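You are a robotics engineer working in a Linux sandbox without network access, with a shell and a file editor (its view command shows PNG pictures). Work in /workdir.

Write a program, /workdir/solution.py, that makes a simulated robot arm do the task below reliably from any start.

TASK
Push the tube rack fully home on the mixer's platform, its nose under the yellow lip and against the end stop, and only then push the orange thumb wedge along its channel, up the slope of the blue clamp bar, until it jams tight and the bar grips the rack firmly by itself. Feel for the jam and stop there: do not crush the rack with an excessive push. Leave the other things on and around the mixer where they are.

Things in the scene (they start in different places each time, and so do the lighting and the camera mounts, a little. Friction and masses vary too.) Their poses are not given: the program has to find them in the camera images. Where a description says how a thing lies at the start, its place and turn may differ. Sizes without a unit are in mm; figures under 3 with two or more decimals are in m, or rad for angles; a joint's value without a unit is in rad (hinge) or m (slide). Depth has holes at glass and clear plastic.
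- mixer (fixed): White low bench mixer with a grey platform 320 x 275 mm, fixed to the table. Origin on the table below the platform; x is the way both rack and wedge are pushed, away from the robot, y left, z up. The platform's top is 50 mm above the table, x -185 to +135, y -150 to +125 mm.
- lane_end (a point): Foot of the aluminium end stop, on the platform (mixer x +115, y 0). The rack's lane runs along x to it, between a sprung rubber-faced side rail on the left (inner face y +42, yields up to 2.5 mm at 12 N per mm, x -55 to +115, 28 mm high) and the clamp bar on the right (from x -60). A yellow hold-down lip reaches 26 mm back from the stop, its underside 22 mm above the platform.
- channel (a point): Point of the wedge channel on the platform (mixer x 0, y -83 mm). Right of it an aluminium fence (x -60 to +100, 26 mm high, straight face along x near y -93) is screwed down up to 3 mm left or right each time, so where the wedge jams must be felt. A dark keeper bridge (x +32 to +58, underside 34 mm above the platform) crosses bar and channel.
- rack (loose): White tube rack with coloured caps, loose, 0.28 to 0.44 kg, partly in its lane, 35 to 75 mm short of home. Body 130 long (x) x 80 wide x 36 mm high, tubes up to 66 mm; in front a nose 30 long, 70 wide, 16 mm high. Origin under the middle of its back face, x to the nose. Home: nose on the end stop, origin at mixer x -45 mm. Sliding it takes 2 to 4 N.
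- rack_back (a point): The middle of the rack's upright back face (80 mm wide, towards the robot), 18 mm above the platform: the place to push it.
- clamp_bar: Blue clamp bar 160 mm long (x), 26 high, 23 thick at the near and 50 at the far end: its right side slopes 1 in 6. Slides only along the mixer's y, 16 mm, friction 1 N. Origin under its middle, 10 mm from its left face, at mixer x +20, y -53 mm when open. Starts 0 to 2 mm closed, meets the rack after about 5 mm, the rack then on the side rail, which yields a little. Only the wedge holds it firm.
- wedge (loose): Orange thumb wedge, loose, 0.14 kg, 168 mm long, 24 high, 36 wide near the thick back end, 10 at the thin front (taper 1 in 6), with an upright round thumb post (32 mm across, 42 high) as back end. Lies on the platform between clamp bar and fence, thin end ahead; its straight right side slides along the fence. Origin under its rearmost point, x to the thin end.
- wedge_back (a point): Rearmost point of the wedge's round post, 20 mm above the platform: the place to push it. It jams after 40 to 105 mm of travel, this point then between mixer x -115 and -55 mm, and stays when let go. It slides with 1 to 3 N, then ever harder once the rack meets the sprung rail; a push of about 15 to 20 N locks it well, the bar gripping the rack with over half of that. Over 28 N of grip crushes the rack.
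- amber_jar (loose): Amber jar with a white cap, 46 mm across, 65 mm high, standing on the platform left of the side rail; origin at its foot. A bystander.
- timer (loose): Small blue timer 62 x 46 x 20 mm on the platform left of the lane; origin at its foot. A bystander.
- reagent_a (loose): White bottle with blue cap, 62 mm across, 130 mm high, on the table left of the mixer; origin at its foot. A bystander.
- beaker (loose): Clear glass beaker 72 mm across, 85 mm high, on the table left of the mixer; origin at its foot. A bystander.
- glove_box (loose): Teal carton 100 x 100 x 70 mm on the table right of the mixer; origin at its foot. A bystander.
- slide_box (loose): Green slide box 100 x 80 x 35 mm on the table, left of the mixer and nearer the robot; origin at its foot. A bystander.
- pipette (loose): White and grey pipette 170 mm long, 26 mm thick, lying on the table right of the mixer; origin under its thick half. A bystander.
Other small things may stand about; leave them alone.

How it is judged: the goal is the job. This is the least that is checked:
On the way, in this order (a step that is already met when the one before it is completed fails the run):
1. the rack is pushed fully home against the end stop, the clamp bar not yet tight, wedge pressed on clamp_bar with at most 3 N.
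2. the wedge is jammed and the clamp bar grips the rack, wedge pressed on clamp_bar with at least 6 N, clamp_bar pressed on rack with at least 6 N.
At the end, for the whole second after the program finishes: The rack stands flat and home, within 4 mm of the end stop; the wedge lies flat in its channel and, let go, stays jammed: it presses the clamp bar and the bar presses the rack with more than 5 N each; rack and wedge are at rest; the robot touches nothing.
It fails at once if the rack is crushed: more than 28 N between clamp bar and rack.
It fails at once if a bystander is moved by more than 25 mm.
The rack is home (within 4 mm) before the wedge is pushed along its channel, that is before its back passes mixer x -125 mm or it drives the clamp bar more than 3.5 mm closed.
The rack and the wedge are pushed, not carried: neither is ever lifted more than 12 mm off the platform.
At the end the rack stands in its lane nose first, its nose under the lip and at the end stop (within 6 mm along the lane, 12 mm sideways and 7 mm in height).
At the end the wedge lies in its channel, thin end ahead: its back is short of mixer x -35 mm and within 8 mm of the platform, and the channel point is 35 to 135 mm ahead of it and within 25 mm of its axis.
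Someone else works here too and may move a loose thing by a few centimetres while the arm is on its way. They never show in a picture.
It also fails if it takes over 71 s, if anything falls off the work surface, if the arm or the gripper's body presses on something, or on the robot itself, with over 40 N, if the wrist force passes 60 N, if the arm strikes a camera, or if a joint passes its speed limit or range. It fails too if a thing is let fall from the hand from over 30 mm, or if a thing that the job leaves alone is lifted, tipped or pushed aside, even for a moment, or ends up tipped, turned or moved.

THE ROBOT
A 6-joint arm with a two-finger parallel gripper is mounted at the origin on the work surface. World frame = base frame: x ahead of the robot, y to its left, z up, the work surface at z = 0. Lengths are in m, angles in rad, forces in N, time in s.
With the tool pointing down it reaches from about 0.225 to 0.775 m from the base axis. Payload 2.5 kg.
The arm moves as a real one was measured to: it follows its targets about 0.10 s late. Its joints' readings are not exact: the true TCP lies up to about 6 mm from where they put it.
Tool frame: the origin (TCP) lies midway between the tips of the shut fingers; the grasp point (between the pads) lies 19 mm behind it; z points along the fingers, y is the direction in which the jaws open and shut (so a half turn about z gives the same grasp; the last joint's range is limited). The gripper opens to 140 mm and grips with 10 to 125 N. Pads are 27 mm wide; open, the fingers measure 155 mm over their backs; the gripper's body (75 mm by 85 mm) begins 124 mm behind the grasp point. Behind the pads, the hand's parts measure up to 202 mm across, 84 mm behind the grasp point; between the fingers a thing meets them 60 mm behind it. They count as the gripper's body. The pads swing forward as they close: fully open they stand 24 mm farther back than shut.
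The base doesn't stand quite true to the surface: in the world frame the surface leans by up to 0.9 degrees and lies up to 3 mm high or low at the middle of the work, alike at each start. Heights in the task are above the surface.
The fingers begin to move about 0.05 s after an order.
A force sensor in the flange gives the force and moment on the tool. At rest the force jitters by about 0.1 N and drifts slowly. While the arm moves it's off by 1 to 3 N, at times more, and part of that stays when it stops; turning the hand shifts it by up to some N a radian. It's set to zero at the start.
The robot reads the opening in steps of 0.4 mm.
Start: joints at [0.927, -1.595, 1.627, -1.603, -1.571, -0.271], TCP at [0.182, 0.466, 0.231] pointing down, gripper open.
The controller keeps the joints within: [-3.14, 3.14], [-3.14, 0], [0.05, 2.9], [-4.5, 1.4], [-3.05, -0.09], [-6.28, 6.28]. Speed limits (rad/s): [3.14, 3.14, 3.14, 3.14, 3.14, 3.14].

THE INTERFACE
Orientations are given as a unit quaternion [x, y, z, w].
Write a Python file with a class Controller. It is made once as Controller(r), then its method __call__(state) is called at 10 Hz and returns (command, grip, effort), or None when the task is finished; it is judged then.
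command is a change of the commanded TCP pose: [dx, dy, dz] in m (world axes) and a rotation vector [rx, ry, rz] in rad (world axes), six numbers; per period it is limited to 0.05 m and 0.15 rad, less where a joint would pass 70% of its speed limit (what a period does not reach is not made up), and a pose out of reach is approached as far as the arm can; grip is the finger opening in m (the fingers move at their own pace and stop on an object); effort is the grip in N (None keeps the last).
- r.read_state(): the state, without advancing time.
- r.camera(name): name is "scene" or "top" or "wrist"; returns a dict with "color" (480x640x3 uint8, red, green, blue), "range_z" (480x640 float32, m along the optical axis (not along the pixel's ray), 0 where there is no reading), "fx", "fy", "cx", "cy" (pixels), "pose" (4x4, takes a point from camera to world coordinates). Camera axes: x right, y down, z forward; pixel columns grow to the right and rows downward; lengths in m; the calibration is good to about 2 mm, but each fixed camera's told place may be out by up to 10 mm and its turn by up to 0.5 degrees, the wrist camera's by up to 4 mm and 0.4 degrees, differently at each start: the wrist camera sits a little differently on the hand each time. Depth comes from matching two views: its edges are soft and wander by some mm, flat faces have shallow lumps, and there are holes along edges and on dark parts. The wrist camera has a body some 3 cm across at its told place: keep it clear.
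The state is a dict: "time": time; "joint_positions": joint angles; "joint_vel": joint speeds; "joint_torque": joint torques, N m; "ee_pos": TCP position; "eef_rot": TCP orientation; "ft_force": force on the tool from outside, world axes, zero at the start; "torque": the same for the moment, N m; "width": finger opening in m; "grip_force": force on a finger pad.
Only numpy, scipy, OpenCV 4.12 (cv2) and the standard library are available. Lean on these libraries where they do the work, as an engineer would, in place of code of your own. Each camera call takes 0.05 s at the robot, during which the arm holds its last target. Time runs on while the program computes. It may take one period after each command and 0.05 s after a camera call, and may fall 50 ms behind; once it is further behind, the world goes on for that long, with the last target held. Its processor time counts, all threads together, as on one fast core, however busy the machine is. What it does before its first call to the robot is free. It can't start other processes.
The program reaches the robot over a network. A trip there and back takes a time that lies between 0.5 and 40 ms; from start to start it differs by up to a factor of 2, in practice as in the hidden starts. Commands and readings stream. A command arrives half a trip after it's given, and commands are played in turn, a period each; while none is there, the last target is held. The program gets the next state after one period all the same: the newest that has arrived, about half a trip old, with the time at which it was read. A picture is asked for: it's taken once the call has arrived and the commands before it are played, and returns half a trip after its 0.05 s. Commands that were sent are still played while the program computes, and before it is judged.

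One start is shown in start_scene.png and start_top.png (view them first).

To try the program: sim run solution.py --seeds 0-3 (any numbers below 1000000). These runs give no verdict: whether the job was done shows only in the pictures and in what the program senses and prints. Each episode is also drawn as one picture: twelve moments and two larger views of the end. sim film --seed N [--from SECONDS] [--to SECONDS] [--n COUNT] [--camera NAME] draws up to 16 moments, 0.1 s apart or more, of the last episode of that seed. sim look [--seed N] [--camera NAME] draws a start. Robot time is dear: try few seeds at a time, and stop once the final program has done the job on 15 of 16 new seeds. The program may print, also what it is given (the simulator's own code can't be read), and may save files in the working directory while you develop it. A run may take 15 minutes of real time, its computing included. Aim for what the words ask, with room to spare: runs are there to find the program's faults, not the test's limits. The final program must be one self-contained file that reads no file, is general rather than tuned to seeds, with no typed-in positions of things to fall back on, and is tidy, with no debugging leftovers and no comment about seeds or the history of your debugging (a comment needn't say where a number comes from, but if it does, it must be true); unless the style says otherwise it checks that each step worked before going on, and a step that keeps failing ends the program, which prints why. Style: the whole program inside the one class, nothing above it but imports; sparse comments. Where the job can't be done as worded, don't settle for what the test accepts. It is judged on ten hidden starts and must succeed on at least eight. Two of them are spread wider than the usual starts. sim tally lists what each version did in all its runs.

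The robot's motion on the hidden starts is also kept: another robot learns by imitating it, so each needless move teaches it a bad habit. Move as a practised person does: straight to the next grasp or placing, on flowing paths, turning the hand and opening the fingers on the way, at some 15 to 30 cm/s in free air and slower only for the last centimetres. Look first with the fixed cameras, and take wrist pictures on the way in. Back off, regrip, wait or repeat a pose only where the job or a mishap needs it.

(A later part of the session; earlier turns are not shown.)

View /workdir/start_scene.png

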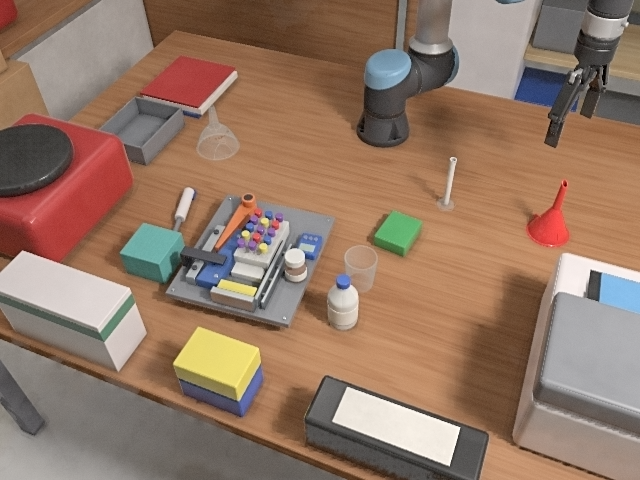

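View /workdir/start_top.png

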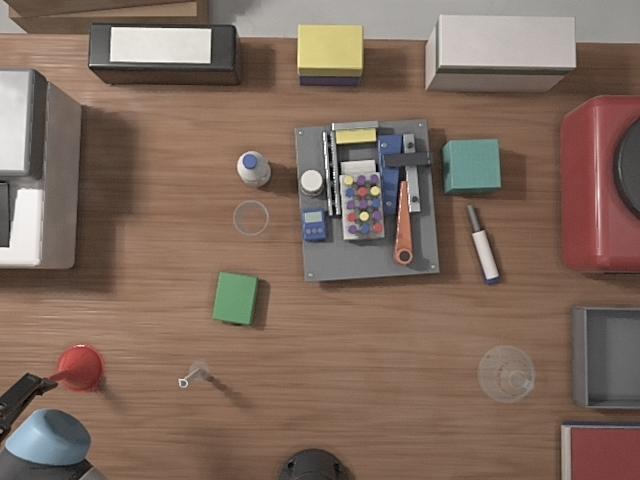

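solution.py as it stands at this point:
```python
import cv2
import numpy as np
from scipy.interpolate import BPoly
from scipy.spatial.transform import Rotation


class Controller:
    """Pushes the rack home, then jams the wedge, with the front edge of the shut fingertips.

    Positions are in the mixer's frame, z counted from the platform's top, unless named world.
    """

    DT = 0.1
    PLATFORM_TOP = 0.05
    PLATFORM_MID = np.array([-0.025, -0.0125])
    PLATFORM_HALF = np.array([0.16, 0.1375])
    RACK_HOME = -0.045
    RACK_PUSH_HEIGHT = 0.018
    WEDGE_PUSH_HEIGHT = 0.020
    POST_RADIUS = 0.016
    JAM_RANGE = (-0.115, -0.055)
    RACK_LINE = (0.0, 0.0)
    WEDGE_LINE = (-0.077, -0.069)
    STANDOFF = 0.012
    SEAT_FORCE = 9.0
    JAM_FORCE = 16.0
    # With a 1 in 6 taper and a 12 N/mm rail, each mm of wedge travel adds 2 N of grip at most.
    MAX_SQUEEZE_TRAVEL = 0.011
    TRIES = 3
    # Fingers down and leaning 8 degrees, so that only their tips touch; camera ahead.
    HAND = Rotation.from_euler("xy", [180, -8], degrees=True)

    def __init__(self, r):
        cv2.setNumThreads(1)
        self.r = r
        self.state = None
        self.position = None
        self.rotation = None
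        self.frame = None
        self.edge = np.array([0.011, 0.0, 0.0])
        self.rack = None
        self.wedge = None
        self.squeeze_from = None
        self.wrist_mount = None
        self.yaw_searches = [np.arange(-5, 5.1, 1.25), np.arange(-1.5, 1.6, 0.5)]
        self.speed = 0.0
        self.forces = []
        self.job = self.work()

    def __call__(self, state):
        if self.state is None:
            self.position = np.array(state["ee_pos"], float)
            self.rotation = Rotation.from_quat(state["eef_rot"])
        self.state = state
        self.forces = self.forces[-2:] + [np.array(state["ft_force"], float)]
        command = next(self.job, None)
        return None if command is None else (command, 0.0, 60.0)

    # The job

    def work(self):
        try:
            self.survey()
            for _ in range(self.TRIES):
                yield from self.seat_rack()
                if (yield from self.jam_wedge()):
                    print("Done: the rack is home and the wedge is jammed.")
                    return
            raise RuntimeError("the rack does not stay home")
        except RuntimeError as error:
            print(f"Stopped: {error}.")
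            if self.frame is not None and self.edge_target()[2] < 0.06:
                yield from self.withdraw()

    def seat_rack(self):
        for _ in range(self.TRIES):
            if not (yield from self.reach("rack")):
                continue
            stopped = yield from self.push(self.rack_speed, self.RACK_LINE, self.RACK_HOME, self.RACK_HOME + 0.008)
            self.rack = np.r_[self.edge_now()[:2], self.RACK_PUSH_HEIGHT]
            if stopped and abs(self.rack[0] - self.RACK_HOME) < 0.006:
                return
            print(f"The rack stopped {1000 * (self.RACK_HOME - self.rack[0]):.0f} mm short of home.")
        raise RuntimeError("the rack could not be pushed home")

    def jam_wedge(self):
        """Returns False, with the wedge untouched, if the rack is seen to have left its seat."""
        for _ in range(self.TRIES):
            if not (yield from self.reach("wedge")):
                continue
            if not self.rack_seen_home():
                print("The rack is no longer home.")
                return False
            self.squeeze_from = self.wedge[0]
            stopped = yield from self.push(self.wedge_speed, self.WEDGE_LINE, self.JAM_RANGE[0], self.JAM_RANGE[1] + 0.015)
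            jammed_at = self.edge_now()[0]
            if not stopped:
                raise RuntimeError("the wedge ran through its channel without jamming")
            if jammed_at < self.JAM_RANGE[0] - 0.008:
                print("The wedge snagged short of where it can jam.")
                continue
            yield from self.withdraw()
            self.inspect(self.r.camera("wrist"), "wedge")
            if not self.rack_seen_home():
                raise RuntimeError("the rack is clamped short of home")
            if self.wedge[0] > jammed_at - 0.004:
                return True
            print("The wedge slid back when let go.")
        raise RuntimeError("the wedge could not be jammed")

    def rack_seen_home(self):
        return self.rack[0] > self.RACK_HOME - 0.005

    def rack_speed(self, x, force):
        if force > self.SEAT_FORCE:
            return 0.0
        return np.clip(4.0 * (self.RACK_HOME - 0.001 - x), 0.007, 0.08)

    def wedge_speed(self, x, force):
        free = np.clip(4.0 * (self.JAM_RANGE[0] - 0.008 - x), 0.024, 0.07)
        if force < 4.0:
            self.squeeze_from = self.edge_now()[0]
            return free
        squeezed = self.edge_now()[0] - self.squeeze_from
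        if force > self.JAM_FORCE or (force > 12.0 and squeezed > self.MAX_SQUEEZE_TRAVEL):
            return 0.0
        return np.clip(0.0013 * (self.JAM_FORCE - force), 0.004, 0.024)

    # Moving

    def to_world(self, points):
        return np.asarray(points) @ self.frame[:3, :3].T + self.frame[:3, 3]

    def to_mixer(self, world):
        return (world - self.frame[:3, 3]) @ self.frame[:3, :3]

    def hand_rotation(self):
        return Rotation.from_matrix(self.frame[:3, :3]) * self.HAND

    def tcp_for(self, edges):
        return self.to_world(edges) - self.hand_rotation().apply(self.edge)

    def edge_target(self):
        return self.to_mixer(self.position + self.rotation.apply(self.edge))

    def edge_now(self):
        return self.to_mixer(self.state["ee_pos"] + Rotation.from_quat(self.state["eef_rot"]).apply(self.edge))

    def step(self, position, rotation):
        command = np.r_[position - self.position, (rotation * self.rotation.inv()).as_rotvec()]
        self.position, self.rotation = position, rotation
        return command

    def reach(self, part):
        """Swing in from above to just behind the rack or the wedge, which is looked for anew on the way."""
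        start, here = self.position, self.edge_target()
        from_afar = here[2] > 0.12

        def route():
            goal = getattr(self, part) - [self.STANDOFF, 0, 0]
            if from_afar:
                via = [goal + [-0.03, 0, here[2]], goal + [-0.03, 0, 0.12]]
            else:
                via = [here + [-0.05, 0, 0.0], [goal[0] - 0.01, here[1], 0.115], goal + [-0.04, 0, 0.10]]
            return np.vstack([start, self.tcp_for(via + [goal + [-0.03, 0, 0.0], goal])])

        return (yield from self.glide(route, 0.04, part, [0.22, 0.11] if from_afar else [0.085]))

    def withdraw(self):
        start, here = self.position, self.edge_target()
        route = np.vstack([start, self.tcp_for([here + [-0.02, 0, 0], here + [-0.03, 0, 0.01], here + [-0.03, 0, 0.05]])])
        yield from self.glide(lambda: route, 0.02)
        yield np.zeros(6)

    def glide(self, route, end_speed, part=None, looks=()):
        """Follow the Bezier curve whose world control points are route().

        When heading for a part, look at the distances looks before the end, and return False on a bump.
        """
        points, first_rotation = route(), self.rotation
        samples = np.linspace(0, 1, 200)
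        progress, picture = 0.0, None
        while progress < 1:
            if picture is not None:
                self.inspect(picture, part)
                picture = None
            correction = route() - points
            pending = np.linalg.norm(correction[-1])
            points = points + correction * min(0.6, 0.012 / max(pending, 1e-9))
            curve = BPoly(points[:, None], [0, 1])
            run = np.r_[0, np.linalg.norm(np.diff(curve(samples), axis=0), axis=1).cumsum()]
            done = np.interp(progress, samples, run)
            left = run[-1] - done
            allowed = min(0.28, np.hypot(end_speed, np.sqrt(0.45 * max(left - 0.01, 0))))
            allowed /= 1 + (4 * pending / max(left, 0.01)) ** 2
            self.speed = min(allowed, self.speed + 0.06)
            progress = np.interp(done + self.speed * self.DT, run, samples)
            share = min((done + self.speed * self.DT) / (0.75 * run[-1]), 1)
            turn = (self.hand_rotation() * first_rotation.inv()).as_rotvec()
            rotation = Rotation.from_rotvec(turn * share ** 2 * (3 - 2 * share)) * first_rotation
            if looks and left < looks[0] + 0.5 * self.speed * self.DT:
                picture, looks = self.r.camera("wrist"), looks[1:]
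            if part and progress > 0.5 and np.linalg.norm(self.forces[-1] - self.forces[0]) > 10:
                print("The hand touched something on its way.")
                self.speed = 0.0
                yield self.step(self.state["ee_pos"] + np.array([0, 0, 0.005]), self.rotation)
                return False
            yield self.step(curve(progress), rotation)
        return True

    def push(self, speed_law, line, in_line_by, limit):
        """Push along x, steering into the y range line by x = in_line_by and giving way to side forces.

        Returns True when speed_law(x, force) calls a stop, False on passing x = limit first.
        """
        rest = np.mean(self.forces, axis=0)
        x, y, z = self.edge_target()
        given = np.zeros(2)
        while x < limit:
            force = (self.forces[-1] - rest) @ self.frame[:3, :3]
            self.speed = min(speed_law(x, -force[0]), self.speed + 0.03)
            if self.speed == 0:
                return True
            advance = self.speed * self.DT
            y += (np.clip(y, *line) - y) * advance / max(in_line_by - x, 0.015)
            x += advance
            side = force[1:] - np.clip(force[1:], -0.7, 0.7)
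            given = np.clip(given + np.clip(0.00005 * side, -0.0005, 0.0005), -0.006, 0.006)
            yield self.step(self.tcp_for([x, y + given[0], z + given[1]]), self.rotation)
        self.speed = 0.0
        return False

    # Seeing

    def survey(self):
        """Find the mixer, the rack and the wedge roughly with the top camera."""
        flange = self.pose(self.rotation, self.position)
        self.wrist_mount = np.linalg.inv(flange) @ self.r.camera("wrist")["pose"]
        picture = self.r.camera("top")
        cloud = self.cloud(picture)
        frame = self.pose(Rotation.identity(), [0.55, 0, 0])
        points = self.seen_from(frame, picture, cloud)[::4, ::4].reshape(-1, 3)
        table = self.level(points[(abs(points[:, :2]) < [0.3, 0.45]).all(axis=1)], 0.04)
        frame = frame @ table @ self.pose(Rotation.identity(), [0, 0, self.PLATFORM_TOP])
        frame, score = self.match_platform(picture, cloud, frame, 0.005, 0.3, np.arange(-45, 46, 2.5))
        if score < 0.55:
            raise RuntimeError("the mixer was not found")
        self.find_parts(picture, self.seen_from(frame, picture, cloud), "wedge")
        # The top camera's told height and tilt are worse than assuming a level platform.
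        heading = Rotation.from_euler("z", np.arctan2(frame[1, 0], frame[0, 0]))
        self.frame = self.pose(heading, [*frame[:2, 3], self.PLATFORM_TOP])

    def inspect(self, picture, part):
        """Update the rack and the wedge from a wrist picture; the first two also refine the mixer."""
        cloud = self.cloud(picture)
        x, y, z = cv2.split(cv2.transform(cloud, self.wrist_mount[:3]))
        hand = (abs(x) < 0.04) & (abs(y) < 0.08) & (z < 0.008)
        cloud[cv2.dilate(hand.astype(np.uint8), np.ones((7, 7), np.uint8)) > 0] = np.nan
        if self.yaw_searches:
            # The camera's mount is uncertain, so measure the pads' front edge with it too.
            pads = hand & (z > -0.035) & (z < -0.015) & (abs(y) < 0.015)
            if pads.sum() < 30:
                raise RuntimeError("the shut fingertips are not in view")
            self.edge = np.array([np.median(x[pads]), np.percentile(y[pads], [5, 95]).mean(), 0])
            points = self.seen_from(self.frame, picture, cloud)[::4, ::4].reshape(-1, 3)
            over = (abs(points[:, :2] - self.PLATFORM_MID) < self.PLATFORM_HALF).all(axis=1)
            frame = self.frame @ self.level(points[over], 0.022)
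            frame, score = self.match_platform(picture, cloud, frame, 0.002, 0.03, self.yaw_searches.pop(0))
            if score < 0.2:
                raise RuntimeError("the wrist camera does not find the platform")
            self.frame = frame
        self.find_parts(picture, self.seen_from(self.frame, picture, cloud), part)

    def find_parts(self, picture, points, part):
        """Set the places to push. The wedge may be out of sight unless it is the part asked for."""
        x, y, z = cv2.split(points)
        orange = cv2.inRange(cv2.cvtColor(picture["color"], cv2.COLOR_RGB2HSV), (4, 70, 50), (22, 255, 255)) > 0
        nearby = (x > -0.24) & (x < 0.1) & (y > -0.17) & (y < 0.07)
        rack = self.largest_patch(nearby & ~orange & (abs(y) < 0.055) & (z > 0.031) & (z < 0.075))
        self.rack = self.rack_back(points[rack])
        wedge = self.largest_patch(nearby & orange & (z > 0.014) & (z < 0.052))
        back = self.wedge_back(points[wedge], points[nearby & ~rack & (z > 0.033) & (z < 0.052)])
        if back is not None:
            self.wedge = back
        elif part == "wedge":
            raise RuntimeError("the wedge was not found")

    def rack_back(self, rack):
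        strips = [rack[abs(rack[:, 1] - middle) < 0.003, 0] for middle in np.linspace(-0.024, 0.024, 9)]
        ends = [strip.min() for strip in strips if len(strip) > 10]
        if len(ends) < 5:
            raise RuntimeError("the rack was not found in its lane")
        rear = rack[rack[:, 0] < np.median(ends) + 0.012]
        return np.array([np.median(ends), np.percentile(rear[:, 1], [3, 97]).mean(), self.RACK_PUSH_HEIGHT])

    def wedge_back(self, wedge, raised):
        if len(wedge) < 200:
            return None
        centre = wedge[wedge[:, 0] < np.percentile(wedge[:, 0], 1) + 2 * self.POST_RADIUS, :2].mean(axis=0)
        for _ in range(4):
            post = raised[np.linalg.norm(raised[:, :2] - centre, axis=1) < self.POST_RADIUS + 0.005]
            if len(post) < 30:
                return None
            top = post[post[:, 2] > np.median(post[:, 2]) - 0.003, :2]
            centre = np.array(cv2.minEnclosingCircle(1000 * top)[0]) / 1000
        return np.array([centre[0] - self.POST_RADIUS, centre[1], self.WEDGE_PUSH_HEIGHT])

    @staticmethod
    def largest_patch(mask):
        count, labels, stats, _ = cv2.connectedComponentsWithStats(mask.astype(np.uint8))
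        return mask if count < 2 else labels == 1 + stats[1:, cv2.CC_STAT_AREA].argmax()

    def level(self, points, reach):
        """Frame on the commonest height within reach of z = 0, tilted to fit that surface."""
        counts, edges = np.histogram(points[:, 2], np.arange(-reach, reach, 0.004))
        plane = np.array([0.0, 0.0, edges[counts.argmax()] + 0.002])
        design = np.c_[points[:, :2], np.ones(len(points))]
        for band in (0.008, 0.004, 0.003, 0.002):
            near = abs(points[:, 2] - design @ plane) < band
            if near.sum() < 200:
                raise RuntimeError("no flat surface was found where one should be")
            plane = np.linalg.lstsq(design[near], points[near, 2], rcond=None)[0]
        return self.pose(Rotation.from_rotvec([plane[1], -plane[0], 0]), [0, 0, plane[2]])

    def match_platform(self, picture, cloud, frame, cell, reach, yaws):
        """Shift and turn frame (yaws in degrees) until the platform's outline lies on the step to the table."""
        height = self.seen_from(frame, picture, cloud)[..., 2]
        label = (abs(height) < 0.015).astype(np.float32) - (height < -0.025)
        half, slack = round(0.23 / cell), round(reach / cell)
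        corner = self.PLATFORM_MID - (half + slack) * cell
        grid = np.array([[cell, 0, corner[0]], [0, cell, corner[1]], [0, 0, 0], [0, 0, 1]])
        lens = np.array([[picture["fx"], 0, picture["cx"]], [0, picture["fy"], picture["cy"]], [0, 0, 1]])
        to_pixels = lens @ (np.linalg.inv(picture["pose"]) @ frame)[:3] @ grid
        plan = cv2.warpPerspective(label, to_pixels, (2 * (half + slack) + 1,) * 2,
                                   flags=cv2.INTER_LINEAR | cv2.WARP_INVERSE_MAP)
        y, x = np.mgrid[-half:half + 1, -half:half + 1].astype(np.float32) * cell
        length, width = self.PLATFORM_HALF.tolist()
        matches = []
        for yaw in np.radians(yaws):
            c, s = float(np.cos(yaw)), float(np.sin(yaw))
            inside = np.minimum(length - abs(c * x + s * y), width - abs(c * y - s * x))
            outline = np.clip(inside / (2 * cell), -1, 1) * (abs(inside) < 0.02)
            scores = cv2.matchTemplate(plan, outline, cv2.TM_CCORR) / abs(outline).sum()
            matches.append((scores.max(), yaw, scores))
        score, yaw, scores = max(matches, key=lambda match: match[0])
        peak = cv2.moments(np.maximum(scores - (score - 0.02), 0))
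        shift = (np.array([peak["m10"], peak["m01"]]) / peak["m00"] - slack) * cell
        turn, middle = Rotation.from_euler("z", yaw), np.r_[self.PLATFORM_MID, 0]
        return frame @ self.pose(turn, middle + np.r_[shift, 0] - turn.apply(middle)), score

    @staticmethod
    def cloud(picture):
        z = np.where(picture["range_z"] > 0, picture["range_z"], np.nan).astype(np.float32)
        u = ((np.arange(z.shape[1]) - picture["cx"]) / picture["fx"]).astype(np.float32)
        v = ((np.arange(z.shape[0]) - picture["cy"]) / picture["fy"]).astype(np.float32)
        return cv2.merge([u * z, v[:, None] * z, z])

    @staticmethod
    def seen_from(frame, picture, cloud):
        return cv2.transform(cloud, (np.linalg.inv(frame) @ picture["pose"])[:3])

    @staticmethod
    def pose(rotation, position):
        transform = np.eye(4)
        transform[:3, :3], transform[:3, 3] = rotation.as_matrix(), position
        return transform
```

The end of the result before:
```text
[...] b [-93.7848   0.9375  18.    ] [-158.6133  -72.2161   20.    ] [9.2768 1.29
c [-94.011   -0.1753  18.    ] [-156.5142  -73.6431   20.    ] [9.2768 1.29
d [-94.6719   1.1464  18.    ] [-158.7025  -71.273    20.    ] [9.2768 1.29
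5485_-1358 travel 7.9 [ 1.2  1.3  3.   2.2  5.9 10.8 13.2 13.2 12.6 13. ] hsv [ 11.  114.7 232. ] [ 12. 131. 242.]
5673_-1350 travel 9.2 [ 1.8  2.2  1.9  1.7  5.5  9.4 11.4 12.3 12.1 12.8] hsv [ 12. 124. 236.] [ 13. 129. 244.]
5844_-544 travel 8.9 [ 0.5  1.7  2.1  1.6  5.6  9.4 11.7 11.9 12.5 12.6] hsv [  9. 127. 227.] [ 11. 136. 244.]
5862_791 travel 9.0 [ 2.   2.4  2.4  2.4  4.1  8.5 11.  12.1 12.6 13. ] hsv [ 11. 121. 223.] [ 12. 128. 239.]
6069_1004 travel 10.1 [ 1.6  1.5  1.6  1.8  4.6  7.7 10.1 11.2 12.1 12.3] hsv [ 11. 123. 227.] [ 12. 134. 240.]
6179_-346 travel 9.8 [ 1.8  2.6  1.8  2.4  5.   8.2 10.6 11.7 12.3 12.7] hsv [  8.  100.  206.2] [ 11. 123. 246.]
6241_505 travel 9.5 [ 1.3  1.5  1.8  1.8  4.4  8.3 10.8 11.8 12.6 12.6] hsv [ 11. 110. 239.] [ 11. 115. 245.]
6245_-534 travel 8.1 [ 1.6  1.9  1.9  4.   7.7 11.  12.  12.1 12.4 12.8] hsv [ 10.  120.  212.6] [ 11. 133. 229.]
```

```bash
cd /workdir; python3 - <<'E'
s=open('solution.py').read()
def rep(a,b,n=1):
    global s
    assert s.count(a)==n,a
    s=s.replace(a,b)
rep("MAX_SQUEEZE_TRAVEL = 0.011","MAX_SQUEEZE_TRAVEL = 0.0105")
rep("each mm of wedge travel adds 2 N of grip at most","each mm of wedge travel adds about 2 N of grip")
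rep('''                    print("Done: the rack is home and the wedge is jammed.")
''','''                    print(f"Done: rack's back seen at x {1000 * self.rack[0]:.1f} mm, wedge's at {1000 * self.wedge[0]:.1f} mm.")
''')
rep('''            if self.speed == 0:
''','''            if self.speed == 0:
                print(f"Push ended at x {1000 * self.edge_now()[0]:.1f} mm with {-force[0]:.1f} N.")
''')
rep("        flange = self.pose(self.rotation, self.position)\n        self.wrist_mount = np.linalg.inv(flange)","        tool = self.pose(self.rotation, self.position)\n        self.wrist_mount = np.linalg.inv(tool)")
open('solution.py','w').write(s)
E
sed -n 1,215p solution.py; sim run solution.py --seeds 100-105
```

```text
import cv2
import numpy as np
from scipy.interpolate import BPoly
from scipy.spatial.transform import Rotation


class Controller:
    """Pushes the rack home, then jams the wedge, with the front edge of the shut fingertips.

    Positions are in the mixer's frame, z counted from the platform's top, unless named world.
    """

    DT = 0.1
    PLATFORM_TOP = 0.05
    PLATFORM_MID = np.array([-0.025, -0.0125])
    PLATFORM_HALF = np.array([0.16, 0.1375])
    RACK_HOME = -0.045
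    RACK_PUSH_HEIGHT = 0.018
    WEDGE_PUSH_HEIGHT = 0.020
    POST_RADIUS = 0.016
    JAM_RANGE = (-0.115, -0.055)
    RACK_LINE = (0.0, 0.0)
    WEDGE_LINE = (-0.077, -0.069)
    STANDOFF = 0.012
    SEAT_FORCE = 9.0
    JAM_FORCE = 16.0
    # With a 1 in 6 taper and a 12 N/mm rail, each mm of wedge travel adds about 2 N of grip.
    MAX_SQUEEZE_TRAVEL = 0.0105
    TRIES = 3
    # Fingers down and leaning 8 degrees, so that only their tips touch; camera ahead.
    HAND = Rotation.from_euler("xy", [180, -8], degrees=True)

    def __init__(self, r):
        cv2.setNumThreads(1)
        self.r = r
        self.state = None
        self.position = None
        self.rotation = None
        self.frame = None
        self.edge = np.array([0.011, 0.0, 0.0])
        self.rack = None
        self.wedge = None
        self.squeeze_from = None
        self.wrist_mount = None
        self.yaw_searches = [np.arange(-5, 5.1, 1.25), np.arange(-1.5, 1.6, 0.5)]
        self.speed = 0.0
        self.forces = []
        self.job = self.work()

    def __call__(self, state):
        if self.state is None:
            self.position = np.array(state["ee_pos"], float)
            self.rotation = Rotation.from_quat(state["eef_rot"])
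        self.state = state
        self.forces = self.forces[-2:] + [np.array(state["ft_force"], float)]
        command = next(self.job, None)
        return None if command is None else (command, 0.0, 60.0)

    # The job

    def work(self):
        try:
            self.survey()
            for _ in range(self.TRIES):
                yield from self.seat_rack()
                if (yield from self.jam_wedge()):
                    print(f"Done: rack's back seen at x {1000 * self.rack[0]:.1f} mm, wedge's at {1000 * self.wedge[0]:.1f} mm.")
                    return
            raise RuntimeError("the rack does not stay home")
        except RuntimeError as error:
            print(f"Stopped: {error}.")
            if self.frame is not None and self.edge_target()[2] < 0.06:
                yield from self.withdraw()

    def seat_rack(self):
        for _ in range(self.TRIES):
            if not (yield from self.reach("rack")):
                continue
            stopped = yield from self.push(self.rack_speed, self.RACK_LINE, self.RACK_HOME, self.RACK_HOME + 0.008)
            self.rack = np.r_[self.edge_now()[:2], self.RACK_PUSH_HEIGHT]
            if stopped and abs(self.rack[0] - self.RACK_HOME) < 0.006:
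                return
            print(f"The rack stopped {1000 * (self.RACK_HOME - self.rack[0]):.0f} mm short of home.")
        raise RuntimeError("the rack could not be pushed home")

    def jam_wedge(self):
        """Returns False, with the wedge untouched, if the rack is seen to have left its seat."""
        for _ in range(self.TRIES):
            if not (yield from self.reach("wedge")):
                continue
            if not self.rack_seen_home():
                print("The rack is no longer home.")
                return False
            self.squeeze_from = self.wedge[0]
            stopped = yield from self.push(self.wedge_speed, self.WEDGE_LINE, self.JAM_RANGE[0], self.JAM_RANGE[1] + 0.015)
            jammed_at = self.edge_now()[0]
            if not stopped:
                raise RuntimeError("the wedge ran through its channel without jamming")
            if jammed_at < self.JAM_RANGE[0] - 0.008:
                print("The wedge snagged short of where it can jam.")
                continue
            yield from self.withdraw()
            self.inspect(self.r.camera("wrist"), "wedge")
            if not self.rack_seen_home():
                raise RuntimeError("the rack is clamped short of home")
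            if self.wedge[0] > jammed_at - 0.004:
                return True
            print("The wedge slid back when let go.")
        raise RuntimeError("the wedge could not be jammed")

    def rack_seen_home(self):
        return self.rack[0] > self.RACK_HOME - 0.005

    def rack_speed(self, x, force):
        if force > self.SEAT_FORCE:
            return 0.0
        return np.clip(4.0 * (self.RACK_HOME - 0.001 - x), 0.007, 0.08)

    def wedge_speed(self, x, force):
        free = np.clip(4.0 * (self.JAM_RANGE[0] - 0.008 - x), 0.024, 0.07)
        if force < 4.0:
            self.squeeze_from = self.edge_now()[0]
            return free
        squeezed = self.edge_now()[0] - self.squeeze_from
        if force > self.JAM_FORCE or (force > 12.0 and squeezed > self.MAX_SQUEEZE_TRAVEL):
            return 0.0
        return np.clip(0.0013 * (self.JAM_FORCE - force), 0.004, 0.024)

    # Moving

    def to_world(self, points):
        return np.asarray(points) @ self.frame[:3, :3].T + self.frame[:3, 3]

    def to_mixer(self, world):
        return (world - self.frame[:3, 3]) @ self.frame[:3, :3]

    def hand_rotation(self):
        return Rotation.from_matrix(self.frame[:3, :3]) * self.HAND

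    def tcp_for(self, edges):
        return self.to_world(edges) - self.hand_rotation().apply(self.edge)

    def edge_target(self):
        return self.to_mixer(self.position + self.rotation.apply(self.edge))

    def edge_now(self):
        return self.to_mixer(self.state["ee_pos"] + Rotation.from_quat(self.state["eef_rot"]).apply(self.edge))

    def step(self, position, rotation):
        command = np.r_[position - self.position, (rotation * self.rotation.inv()).as_rotvec()]
        self.position, self.rotation = position, rotation
        return command

    def reach(self, part):
        """Swing in from above to just behind the rack or the wedge, which is looked for anew on the way."""
        start, here = self.position, self.edge_target()
        from_afar = here[2] > 0.12

        def route():
            goal = getattr(self, part) - [self.STANDOFF, 0, 0]
            if from_afar:
                via = [goal + [-0.03, 0, here[2]], goal + [-0.03, 0, 0.12]]
            else:
                via = [here + [-0.05, 0, 0.0], [goal[0] - 0.01, here[1], 0.115], goal + [-0.04, 0, 0.10]]
            return np.vstack([start, self.tcp_for(via + [goal + [-0.03, 0, 0.0], goal])])

        return (yield from self.glide(route, 0.04, part, [0.22, 0.11] if from_afar else [0.085]))

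    def withdraw(self):
        start, here = self.position, self.edge_target()
        route = np.vstack([start, self.tcp_for([here + [-0.02, 0, 0], here + [-0.03, 0, 0.01], here + [-0.03, 0, 0.05]])])
        yield from self.glide(lambda: route, 0.02)
        yield np.zeros(6)

    def glide(self, route, end_speed, part=None, looks=()):
        """Follow the Bezier curve whose world control points are route().

        When heading for a part, look at the distances looks before the end, and return False on a bump.
        """
        points, first_rotation = route(), self.rotation
        samples = np.linspace(0, 1, 200)
        progress, picture = 0.0, None
        while progress < 1:
            if picture is not None:
                self.inspect(picture, part)
                picture = None
            correction = route() - points
            pending = np.linalg.norm(correction[-1])
            points = points + correction * min(0.6, 0.012 / max(pending, 1e-9))
            curve = BPoly(points[:, None], [0, 1])
            run = np.r_[0, np.linalg.norm(np.diff(curve(samples), axis=0), axis=1).cumsum()]
            done = np.interp(progress, samples, run)
            left = run[-1] - done
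            allowed = min(0.28, np.hypot(end_speed, np.sqrt(0.45 * max(left - 0.01, 0))))
            allowed /= 1 + (4 * pending / max(left, 0.01)) ** 2
            self.speed = min(allowed, self.speed + 0.06)
            progress = np.interp(done + self.speed * self.DT, run, samples)
            share = min((done + self.speed * self.DT) / (0.75 * run[-1]), 1)
            turn = (self.hand_rotation() * first_rotation.inv()).as_rotvec()
            rotation = Rotation.from_rotvec(turn * share ** 2 * (3 - 2 * share)) * first_rotation
            if looks and left < looks[0] + 0.5 * self.speed * self.DT:
                picture, looks = self.r.camera("wrist"), looks[1:]
            if part and progress > 0.5 and np.linalg.norm(self.forces[-1] - self.forces[0]) > 10:
                print("The hand touched something on its way.")
                self.speed = 0.0
                yield self.step(self.state["ee_pos"] + np.array([0, 0, 0.005]), self.rotation)
                return False
            yield self.step(curve(progress), rotation)
        return True

    def push(self, speed_law, line, in_line_by, limit):
        """Push along x, steering into the y range line by x = in_line_by and giving way to side forces.

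        Returns True when speed_law(x, force) calls a stop, False on passing x = limit first.
        """
seed 100: ran (12.27 s)
  peaks (forces smoothed over 0.04 s; joint_speed as a share of its limit): {'wrist_N': 16.33, 'joint_speed': 0.28}
  printed:
    Push ended at x -44.3 mm with 10.9 N.
    Push ended at x -93.7 mm with 16.1 N.
    Done: rack's back seen at x -46.5 mm, wedge's at -94.4 mm.
seed 101: ran (12.5 s)
  peaks (forces smoothed over 0.04 s; joint_speed as a share of its limit): {'wrist_N': 16.0, 'joint_speed': 0.32}
  printed:
    Push ended at x -45.7 mm with 12.5 N.
    Push ended at x -107.1 mm with 16.3 N.
    Done: rack's back seen at x -47.6 mm, wedge's at -108.2 mm.
seed 102: ran (12.39 s)
  peaks (forces smoothed over 0.04 s; joint_speed as a share of its limit): {'wrist_N': 16.49, 'joint_speed': 0.24}
  printed:
    Push ended at x -45.1 mm with 10.4 N.
    Push ended at x -91.5 mm with 16.4 N.
    Done: rack's back seen at x -47.0 mm, wedge's at -91.9 mm.
seed 103: ran (12.85 s)
  peaks (forces smoothed over 0.04 s; joint_speed as a share of its limit): {'wrist_N': 15.18, 'joint_speed': 0.28}
  printed:
    Push ended at x -45.8 mm with 10.4 N.
    Push ended at x -79.2 mm with 16.0 N.
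    Done: rack's back seen at x -47.1 mm, wedge's at -80.5 mm.
seed 104: ran (11.69 s)
  peaks (forces smoothed over 0.04 s; joint_speed as a share of its limit): {'wrist_N': 16.28, 'joint_speed': 0.26}
  printed:
    Push ended at x -44.9 mm with 11.9 N.
    Push ended at x -100.9 mm with 16.5 N.
    Done: rack's back seen at x -46.9 mm, wedge's at -101.4 mm.
seed 105: ran (12.87 s)
  peaks (forces smoothed over 0.04 s; joint_speed as a share of its limit): {'wrist_N': 17.92, 'joint_speed': 0.24}
  printed:
    Push ended at x -44.8 mm with 13.7 N.
    Push ended at x -80.2 mm with 16.0 N.
    Done: rack's back seen at x -48.2 mm, wedge's at -82.0 mm.
seed 100 drawn, picture: /workdir/pics/film_18_100.png
seed 101 drawn, picture: /workdir/pics/film_18_101.png
seed 102 drawn, picture: /workdir/pics/film_18_102.png
seed 103 drawn, picture: /workdir/pics/film_18_103.png
seed 104 drawn, picture: /workdir/pics/film_18_104.png
seed 105 drawn, picture: /workdir/pics/film_18_105.png
6 run
```

View /workdir/pics/film_18_105.png

```bash
cd /workdir; sim film --seed 101 --from 2 --to 11 --n 16 --camera wrist
```

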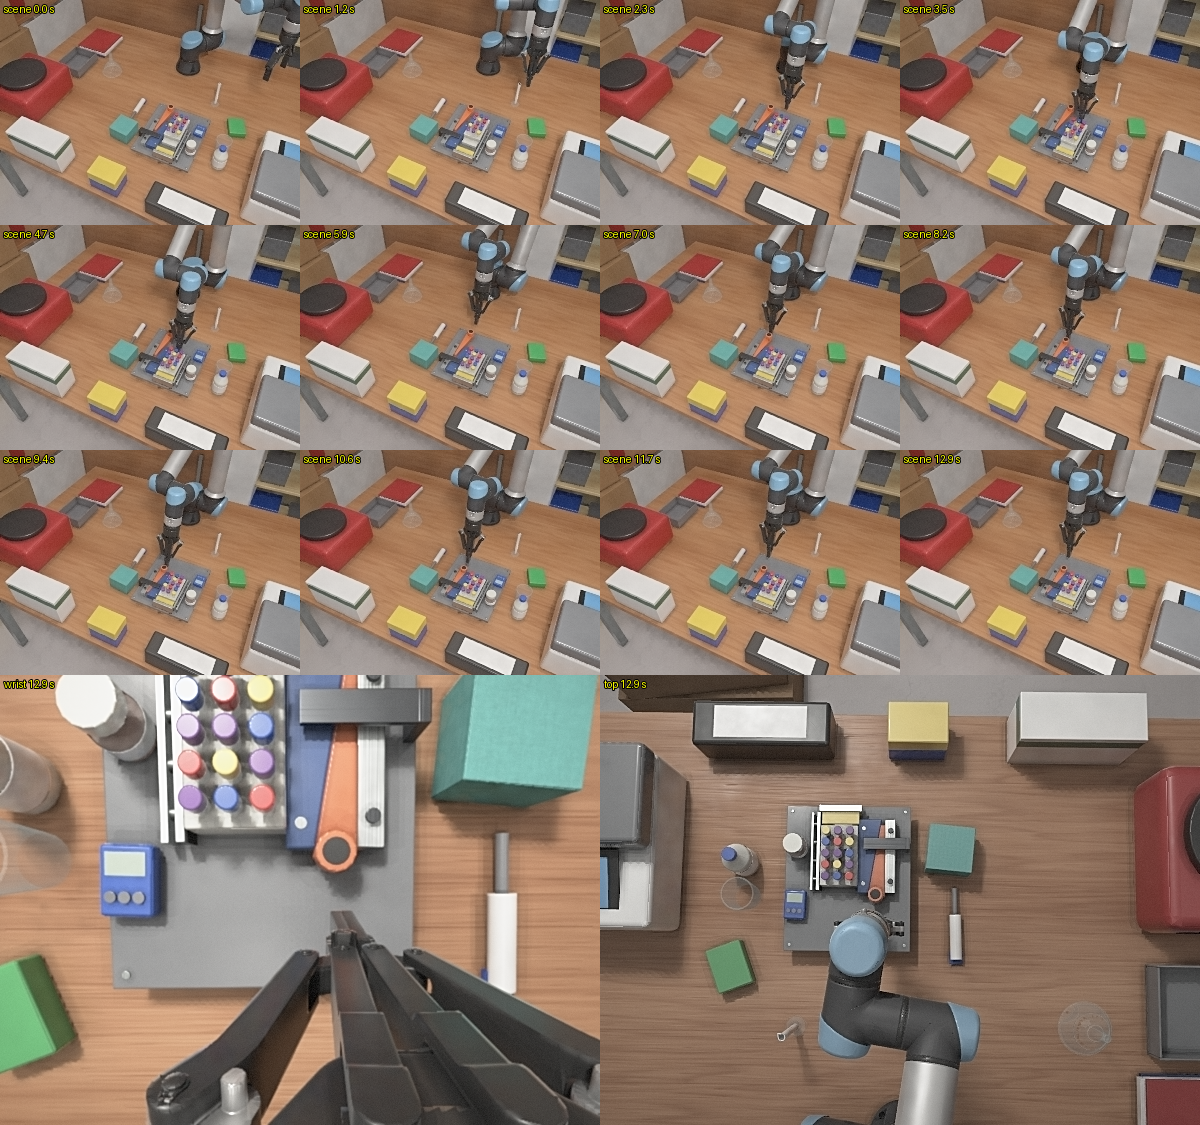

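```text
picture: /workdir/pics/part_0_101.png
```

View /workdir/pics/part_0_101.png

```bash
cd /workdir; sim run solution.py --seeds 106-115 | grep -v 'printed:' | sed 's/(forces.*limit)//'
```

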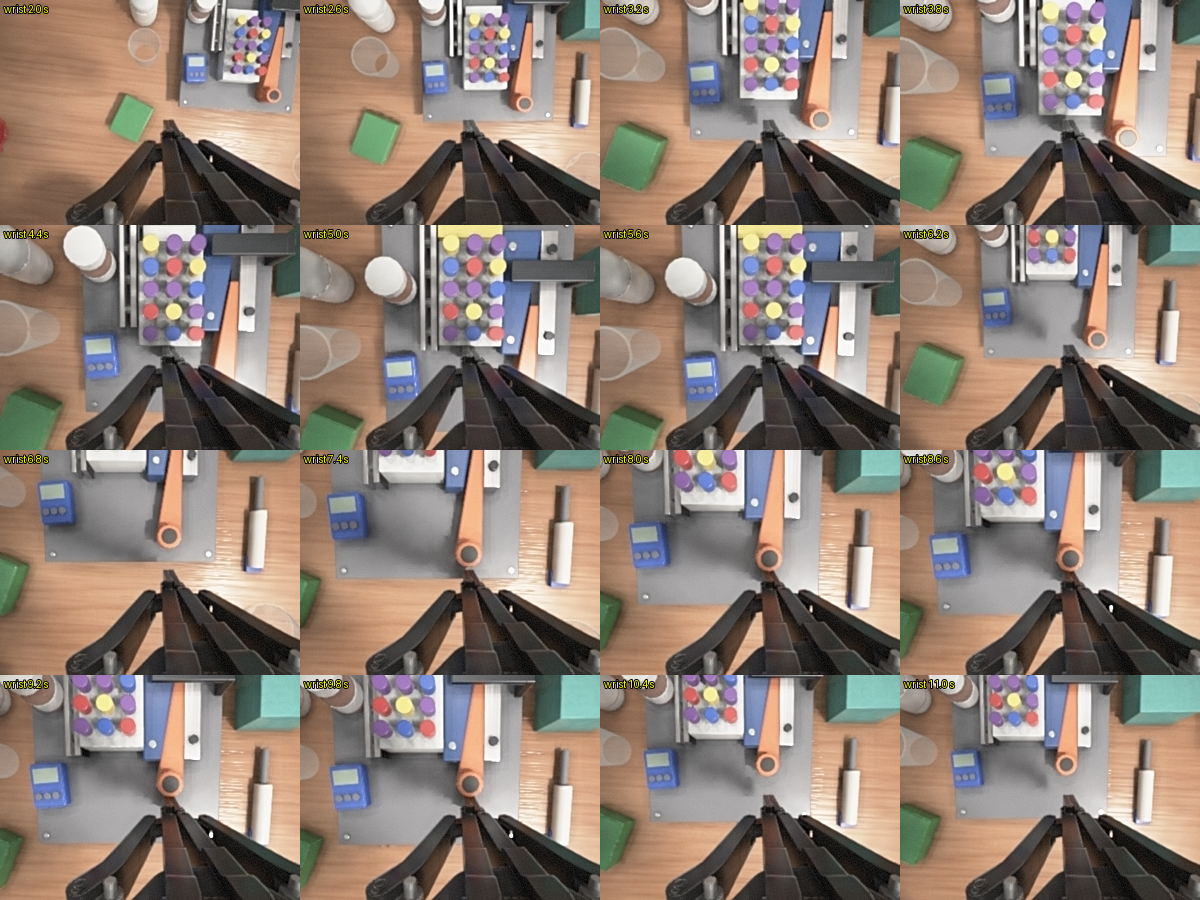

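```text
seed 106: ran (13.5 s)
  peaks : {'wrist_N': 16.41, 'joint_speed': 0.24}
    Push ended at x -45.3 mm with 13.1 N.
    Push ended at x -79.5 mm with 16.0 N.
    Done: rack's back seen at x -47.5 mm, wedge's at -80.3 mm.
seed 107: ran (13.27 s)
  peaks : {'wrist_N': 15.87, 'joint_speed': 0.25}
    Push ended at x -46.0 mm with 13.0 N.
    Push ended at x -78.3 mm with 16.3 N.
    Done: rack's back seen at x -47.3 mm, wedge's at -78.7 mm.
seed 108: ran (13.3 s)
  peaks : {'wrist_N': 15.85, 'joint_speed': 0.24}
    Push ended at x -45.7 mm with 9.1 N.
    Push ended at x -76.5 mm with 16.0 N.
    Done: rack's back seen at x -46.0 mm, wedge's at -76.7 mm.
seed 109: ran (11.89 s)
  peaks : {'wrist_N': 17.74, 'joint_speed': 0.26}
    Push ended at x -44.4 mm with 13.7 N.
    Push ended at x -104.4 mm with 16.6 N.
    Done: rack's back seen at x -46.5 mm, wedge's at -105.3 mm.
seed 110: ran (12.2 s)
  peaks : {'wrist_N': 16.39, 'joint_speed': 0.26}
    Push ended at x -45.5 mm with 9.9 N.
    Push ended at x -106.2 mm with 16.3 N.
    Done: rack's back seen at x -47.4 mm, wedge's at -107.2 mm.
seed 111: ran (13.38 s)
  peaks : {'wrist_N': 15.52, 'joint_speed': 0.31}
    Push ended at x -46.4 mm with 11.7 N.
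    Push ended at x -79.7 mm with 16.1 N.
    Done: rack's back seen at x -48.0 mm, wedge's at -79.9 mm.
seed 112: ran (12.1 s)
  peaks : {'wrist_N': 16.39, 'joint_speed': 0.29}
    Push ended at x -44.5 mm with 12.4 N.
    Push ended at x -92.9 mm with 16.2 N.
    Done: rack's back seen at x -47.3 mm, wedge's at -94.5 mm.
seed 113: ran (13.39 s)
  peaks : {'wrist_N': 19.92, 'joint_speed': 0.25}
    Push ended at x -44.9 mm with 15.5 N.
    Push ended at x -76.9 mm with 16.1 N.
    Done: rack's back seen at x -45.8 mm, wedge's at -77.5 mm.
seed 114: ran (12.68 s)
  peaks : {'wrist_N': 16.33, 'joint_speed': 0.27}
    Push ended at x -46.3 mm with 9.4 N.
    Push ended at x -98.1 mm with 16.0 N.
    Done: rack's back seen at x -47.0 mm, wedge's at -98.5 mm.
seed 115: ran (11.48 s)
  peaks : {'wrist_N': 16.63, 'joint_speed': 0.24}
    Push ended at x -46.6 mm with 11.3 N.
    Push ended at x -106.0 mm with 16.5 N.
    Done: rack's back seen at x -48.1 mm, wedge's at -105.7 mm.
seed 106 drawn, picture: /workdir/pics/film_28_106.png
seed 107 drawn, picture: /workdir/pics/film_28_107.png
seed 108 drawn, picture: /workdir/pics/film_28_108.png
seed 109 drawn, picture: /workdir/pics/film_28_109.png
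seed 110 drawn, picture: /workdir/pics/film_28_110.png
seed 111 drawn, picture: /workdir/pics/film_28_111.png
seed 112 drawn, picture: /workdir/pics/film_28_112.png
seed 113 drawn, picture: /workdir/pics/film_28_113.png
seed 114 drawn, picture: /workdir/pics/film_28_114.png
seed 115 drawn, picture: /workdir/pics/film_28_115.png
10 run
```

```bash
cd /workdir; cat > cmp.py <<'E'
import subprocess,cv2,numpy as np,glob
T=[]
for s in range(100,116):
    f=subprocess.run(f'sim look --seed {s} --camera top',shell=True,capture_output=True,text=True).stdout.split()[-1]
    a=cv2.imread(f);b=cv2.imread(glob.glob(f'pics/film_*_{s}.png')[0])[675:,600:];b=cv2.resize(b,(640,480))
    t=np.hstack([a[70:410,110:560],b[70:410,110:560]]);cv2.putText(t,str(s),(5,20),0,.7,(255,255,255),2);T.append(t)
for k in (0,1): cv2.imwrite(f'c{k}.png',np.vstack([np.hstack(T[8*k+i:8*k+i+2]) for i in range(0,8,2)]))
E
python3 cmp.py
```

View /workdir/c0.png

View /workdir/c1.png

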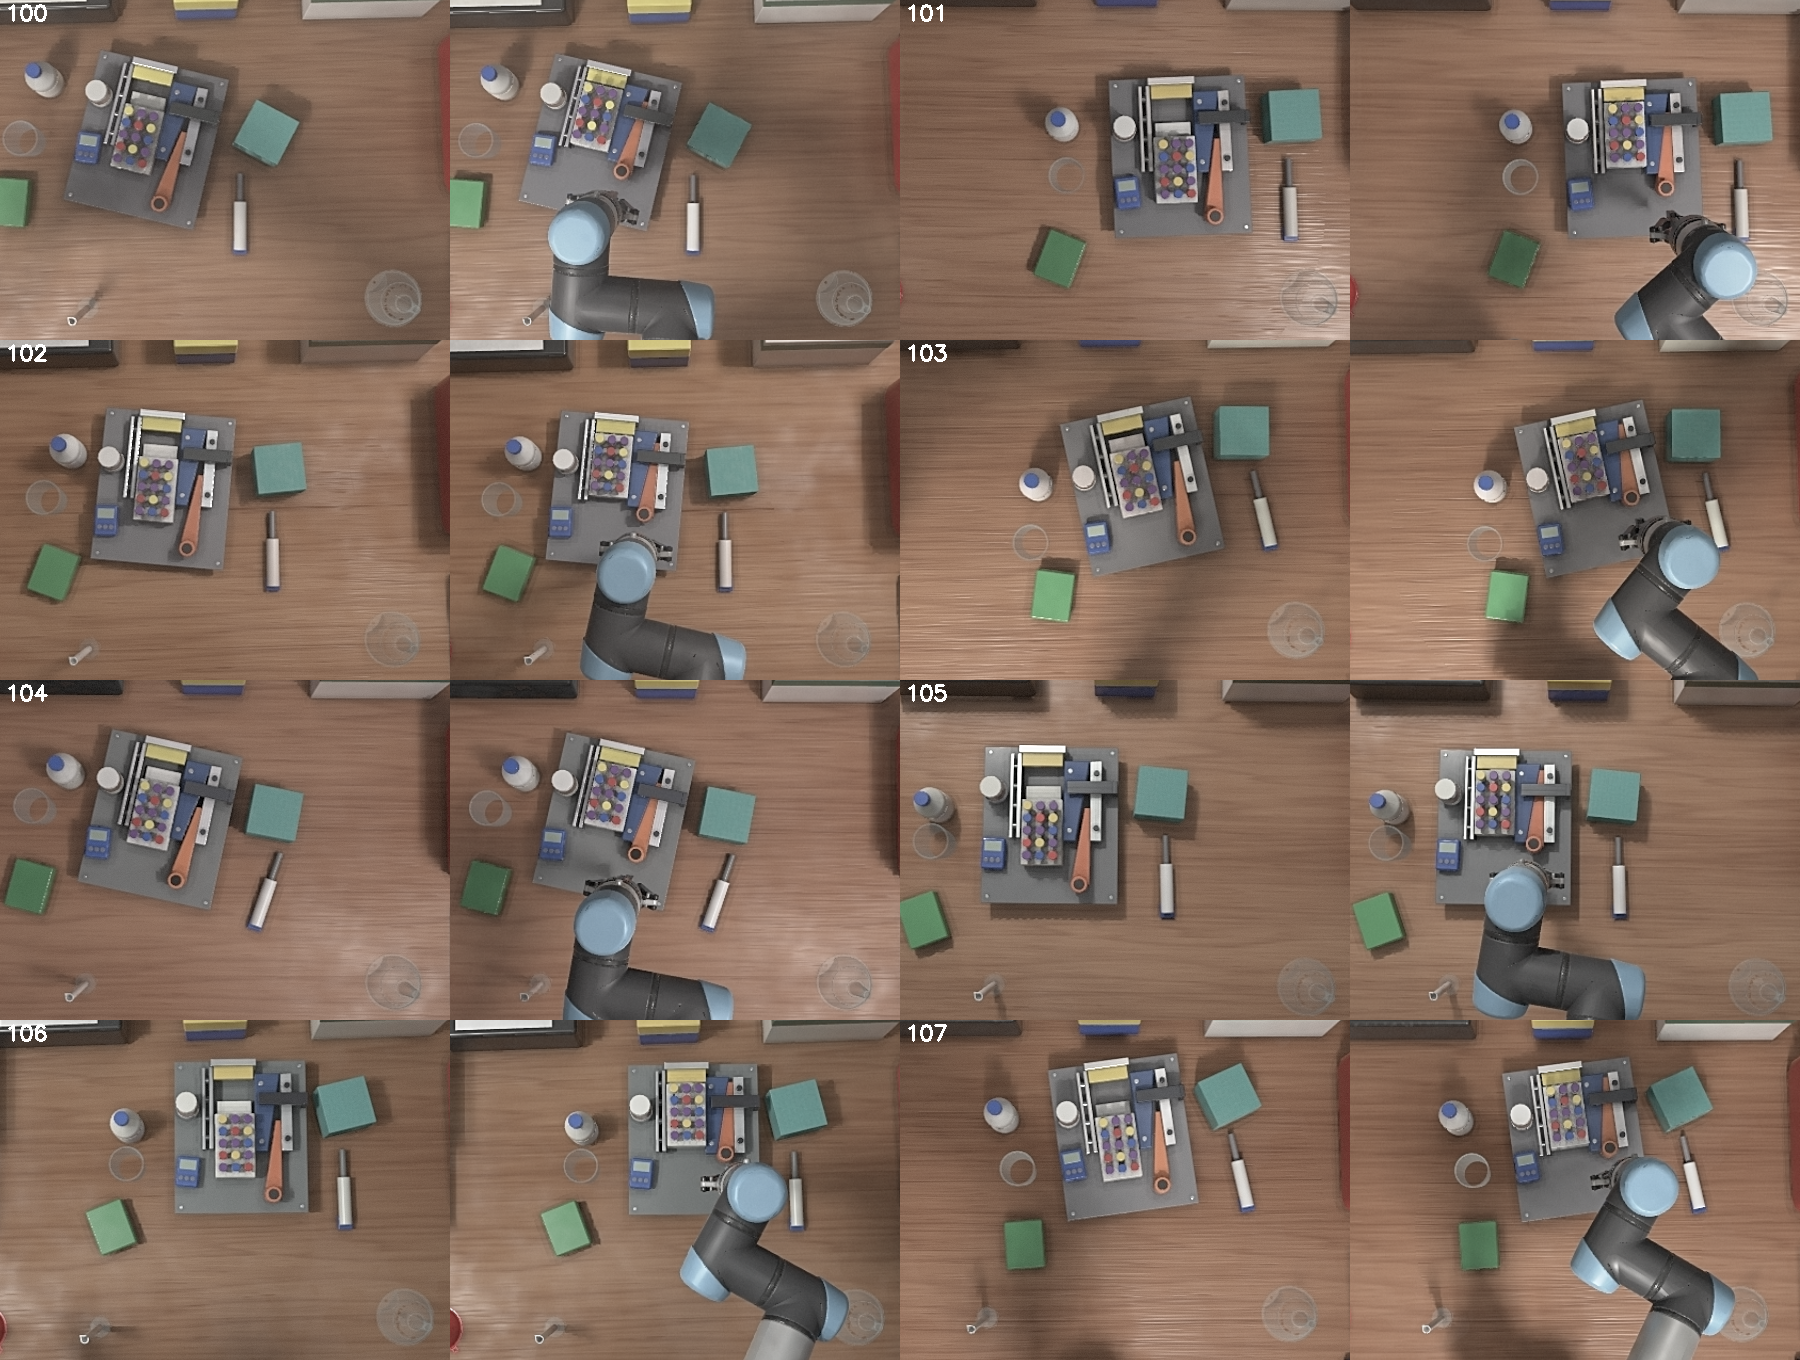

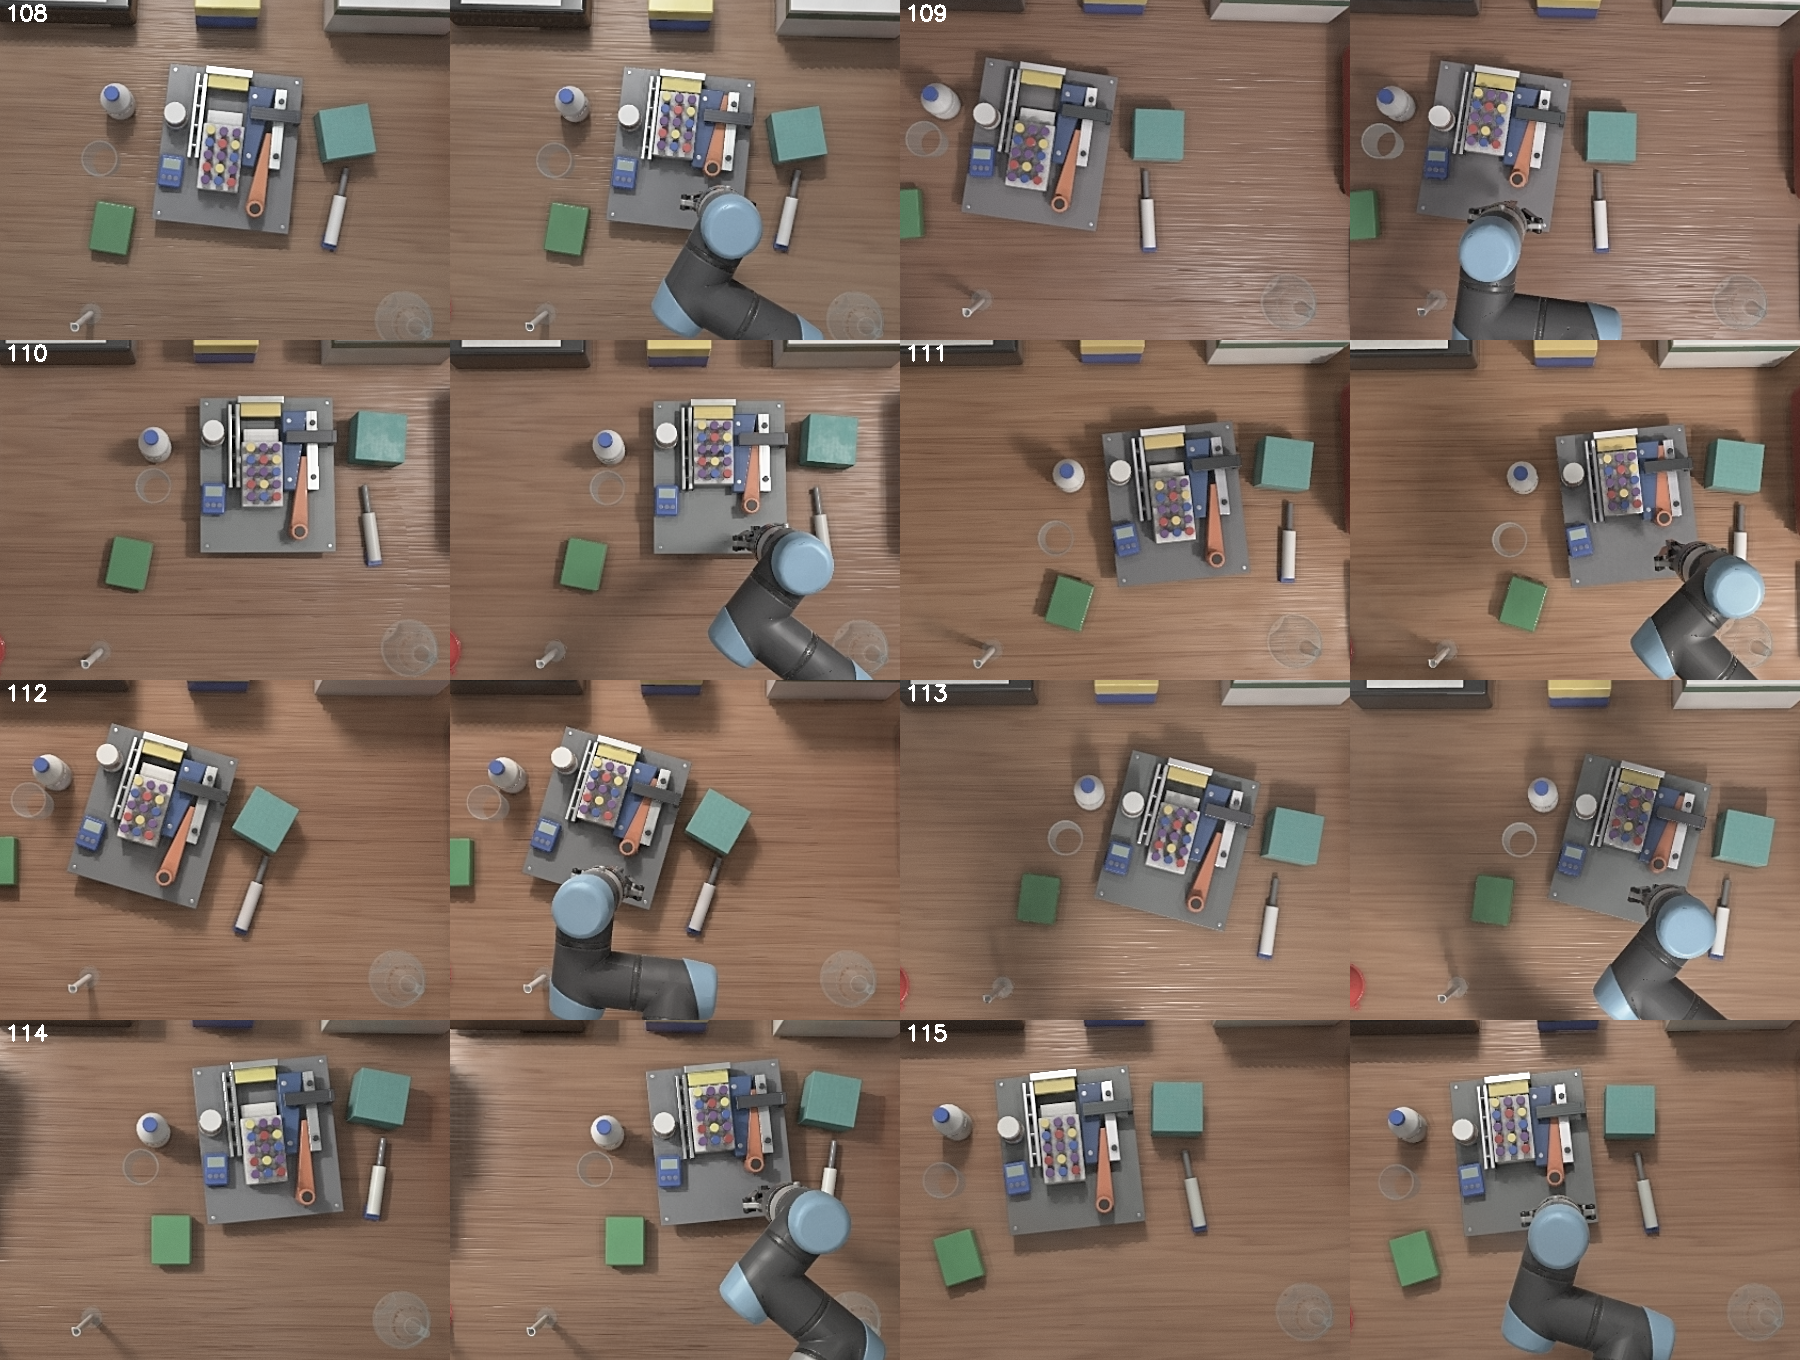

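```bash
cd /workdir; sim tally; grep -nE 'seed|open\(|pickle|debug' solution.py; wc -l solution.py
```

```text
version 1, grab.py: 2 runs, on seeds 1-2; peak wrist force 0 N, highest fall 0 mm, largest shift of a thing to be left alone 0 mm
version 2, probe.py: 2 runs, on seeds 1-2; peak wrist force 3 N, highest fall 0 mm, largest shift of a thing to be left alone 0 mm
version 3, dev.py: 2 runs, on seeds 1-2; peak wrist force 17 N, highest fall 0 mm, largest shift of a thing to be left alone 0 mm
version 4, dev.py: 6 runs, on seeds 3-8; peak wrist force 19 N, highest fall 0 mm, largest shift of a thing to be left alone 0 mm
version 5, solution.py as it stands: 16 runs, on seeds 100-115; peak wrist force 20 N, highest fall 0 mm, largest shift of a thing to be left alone 0 mm
367 solution.py
```

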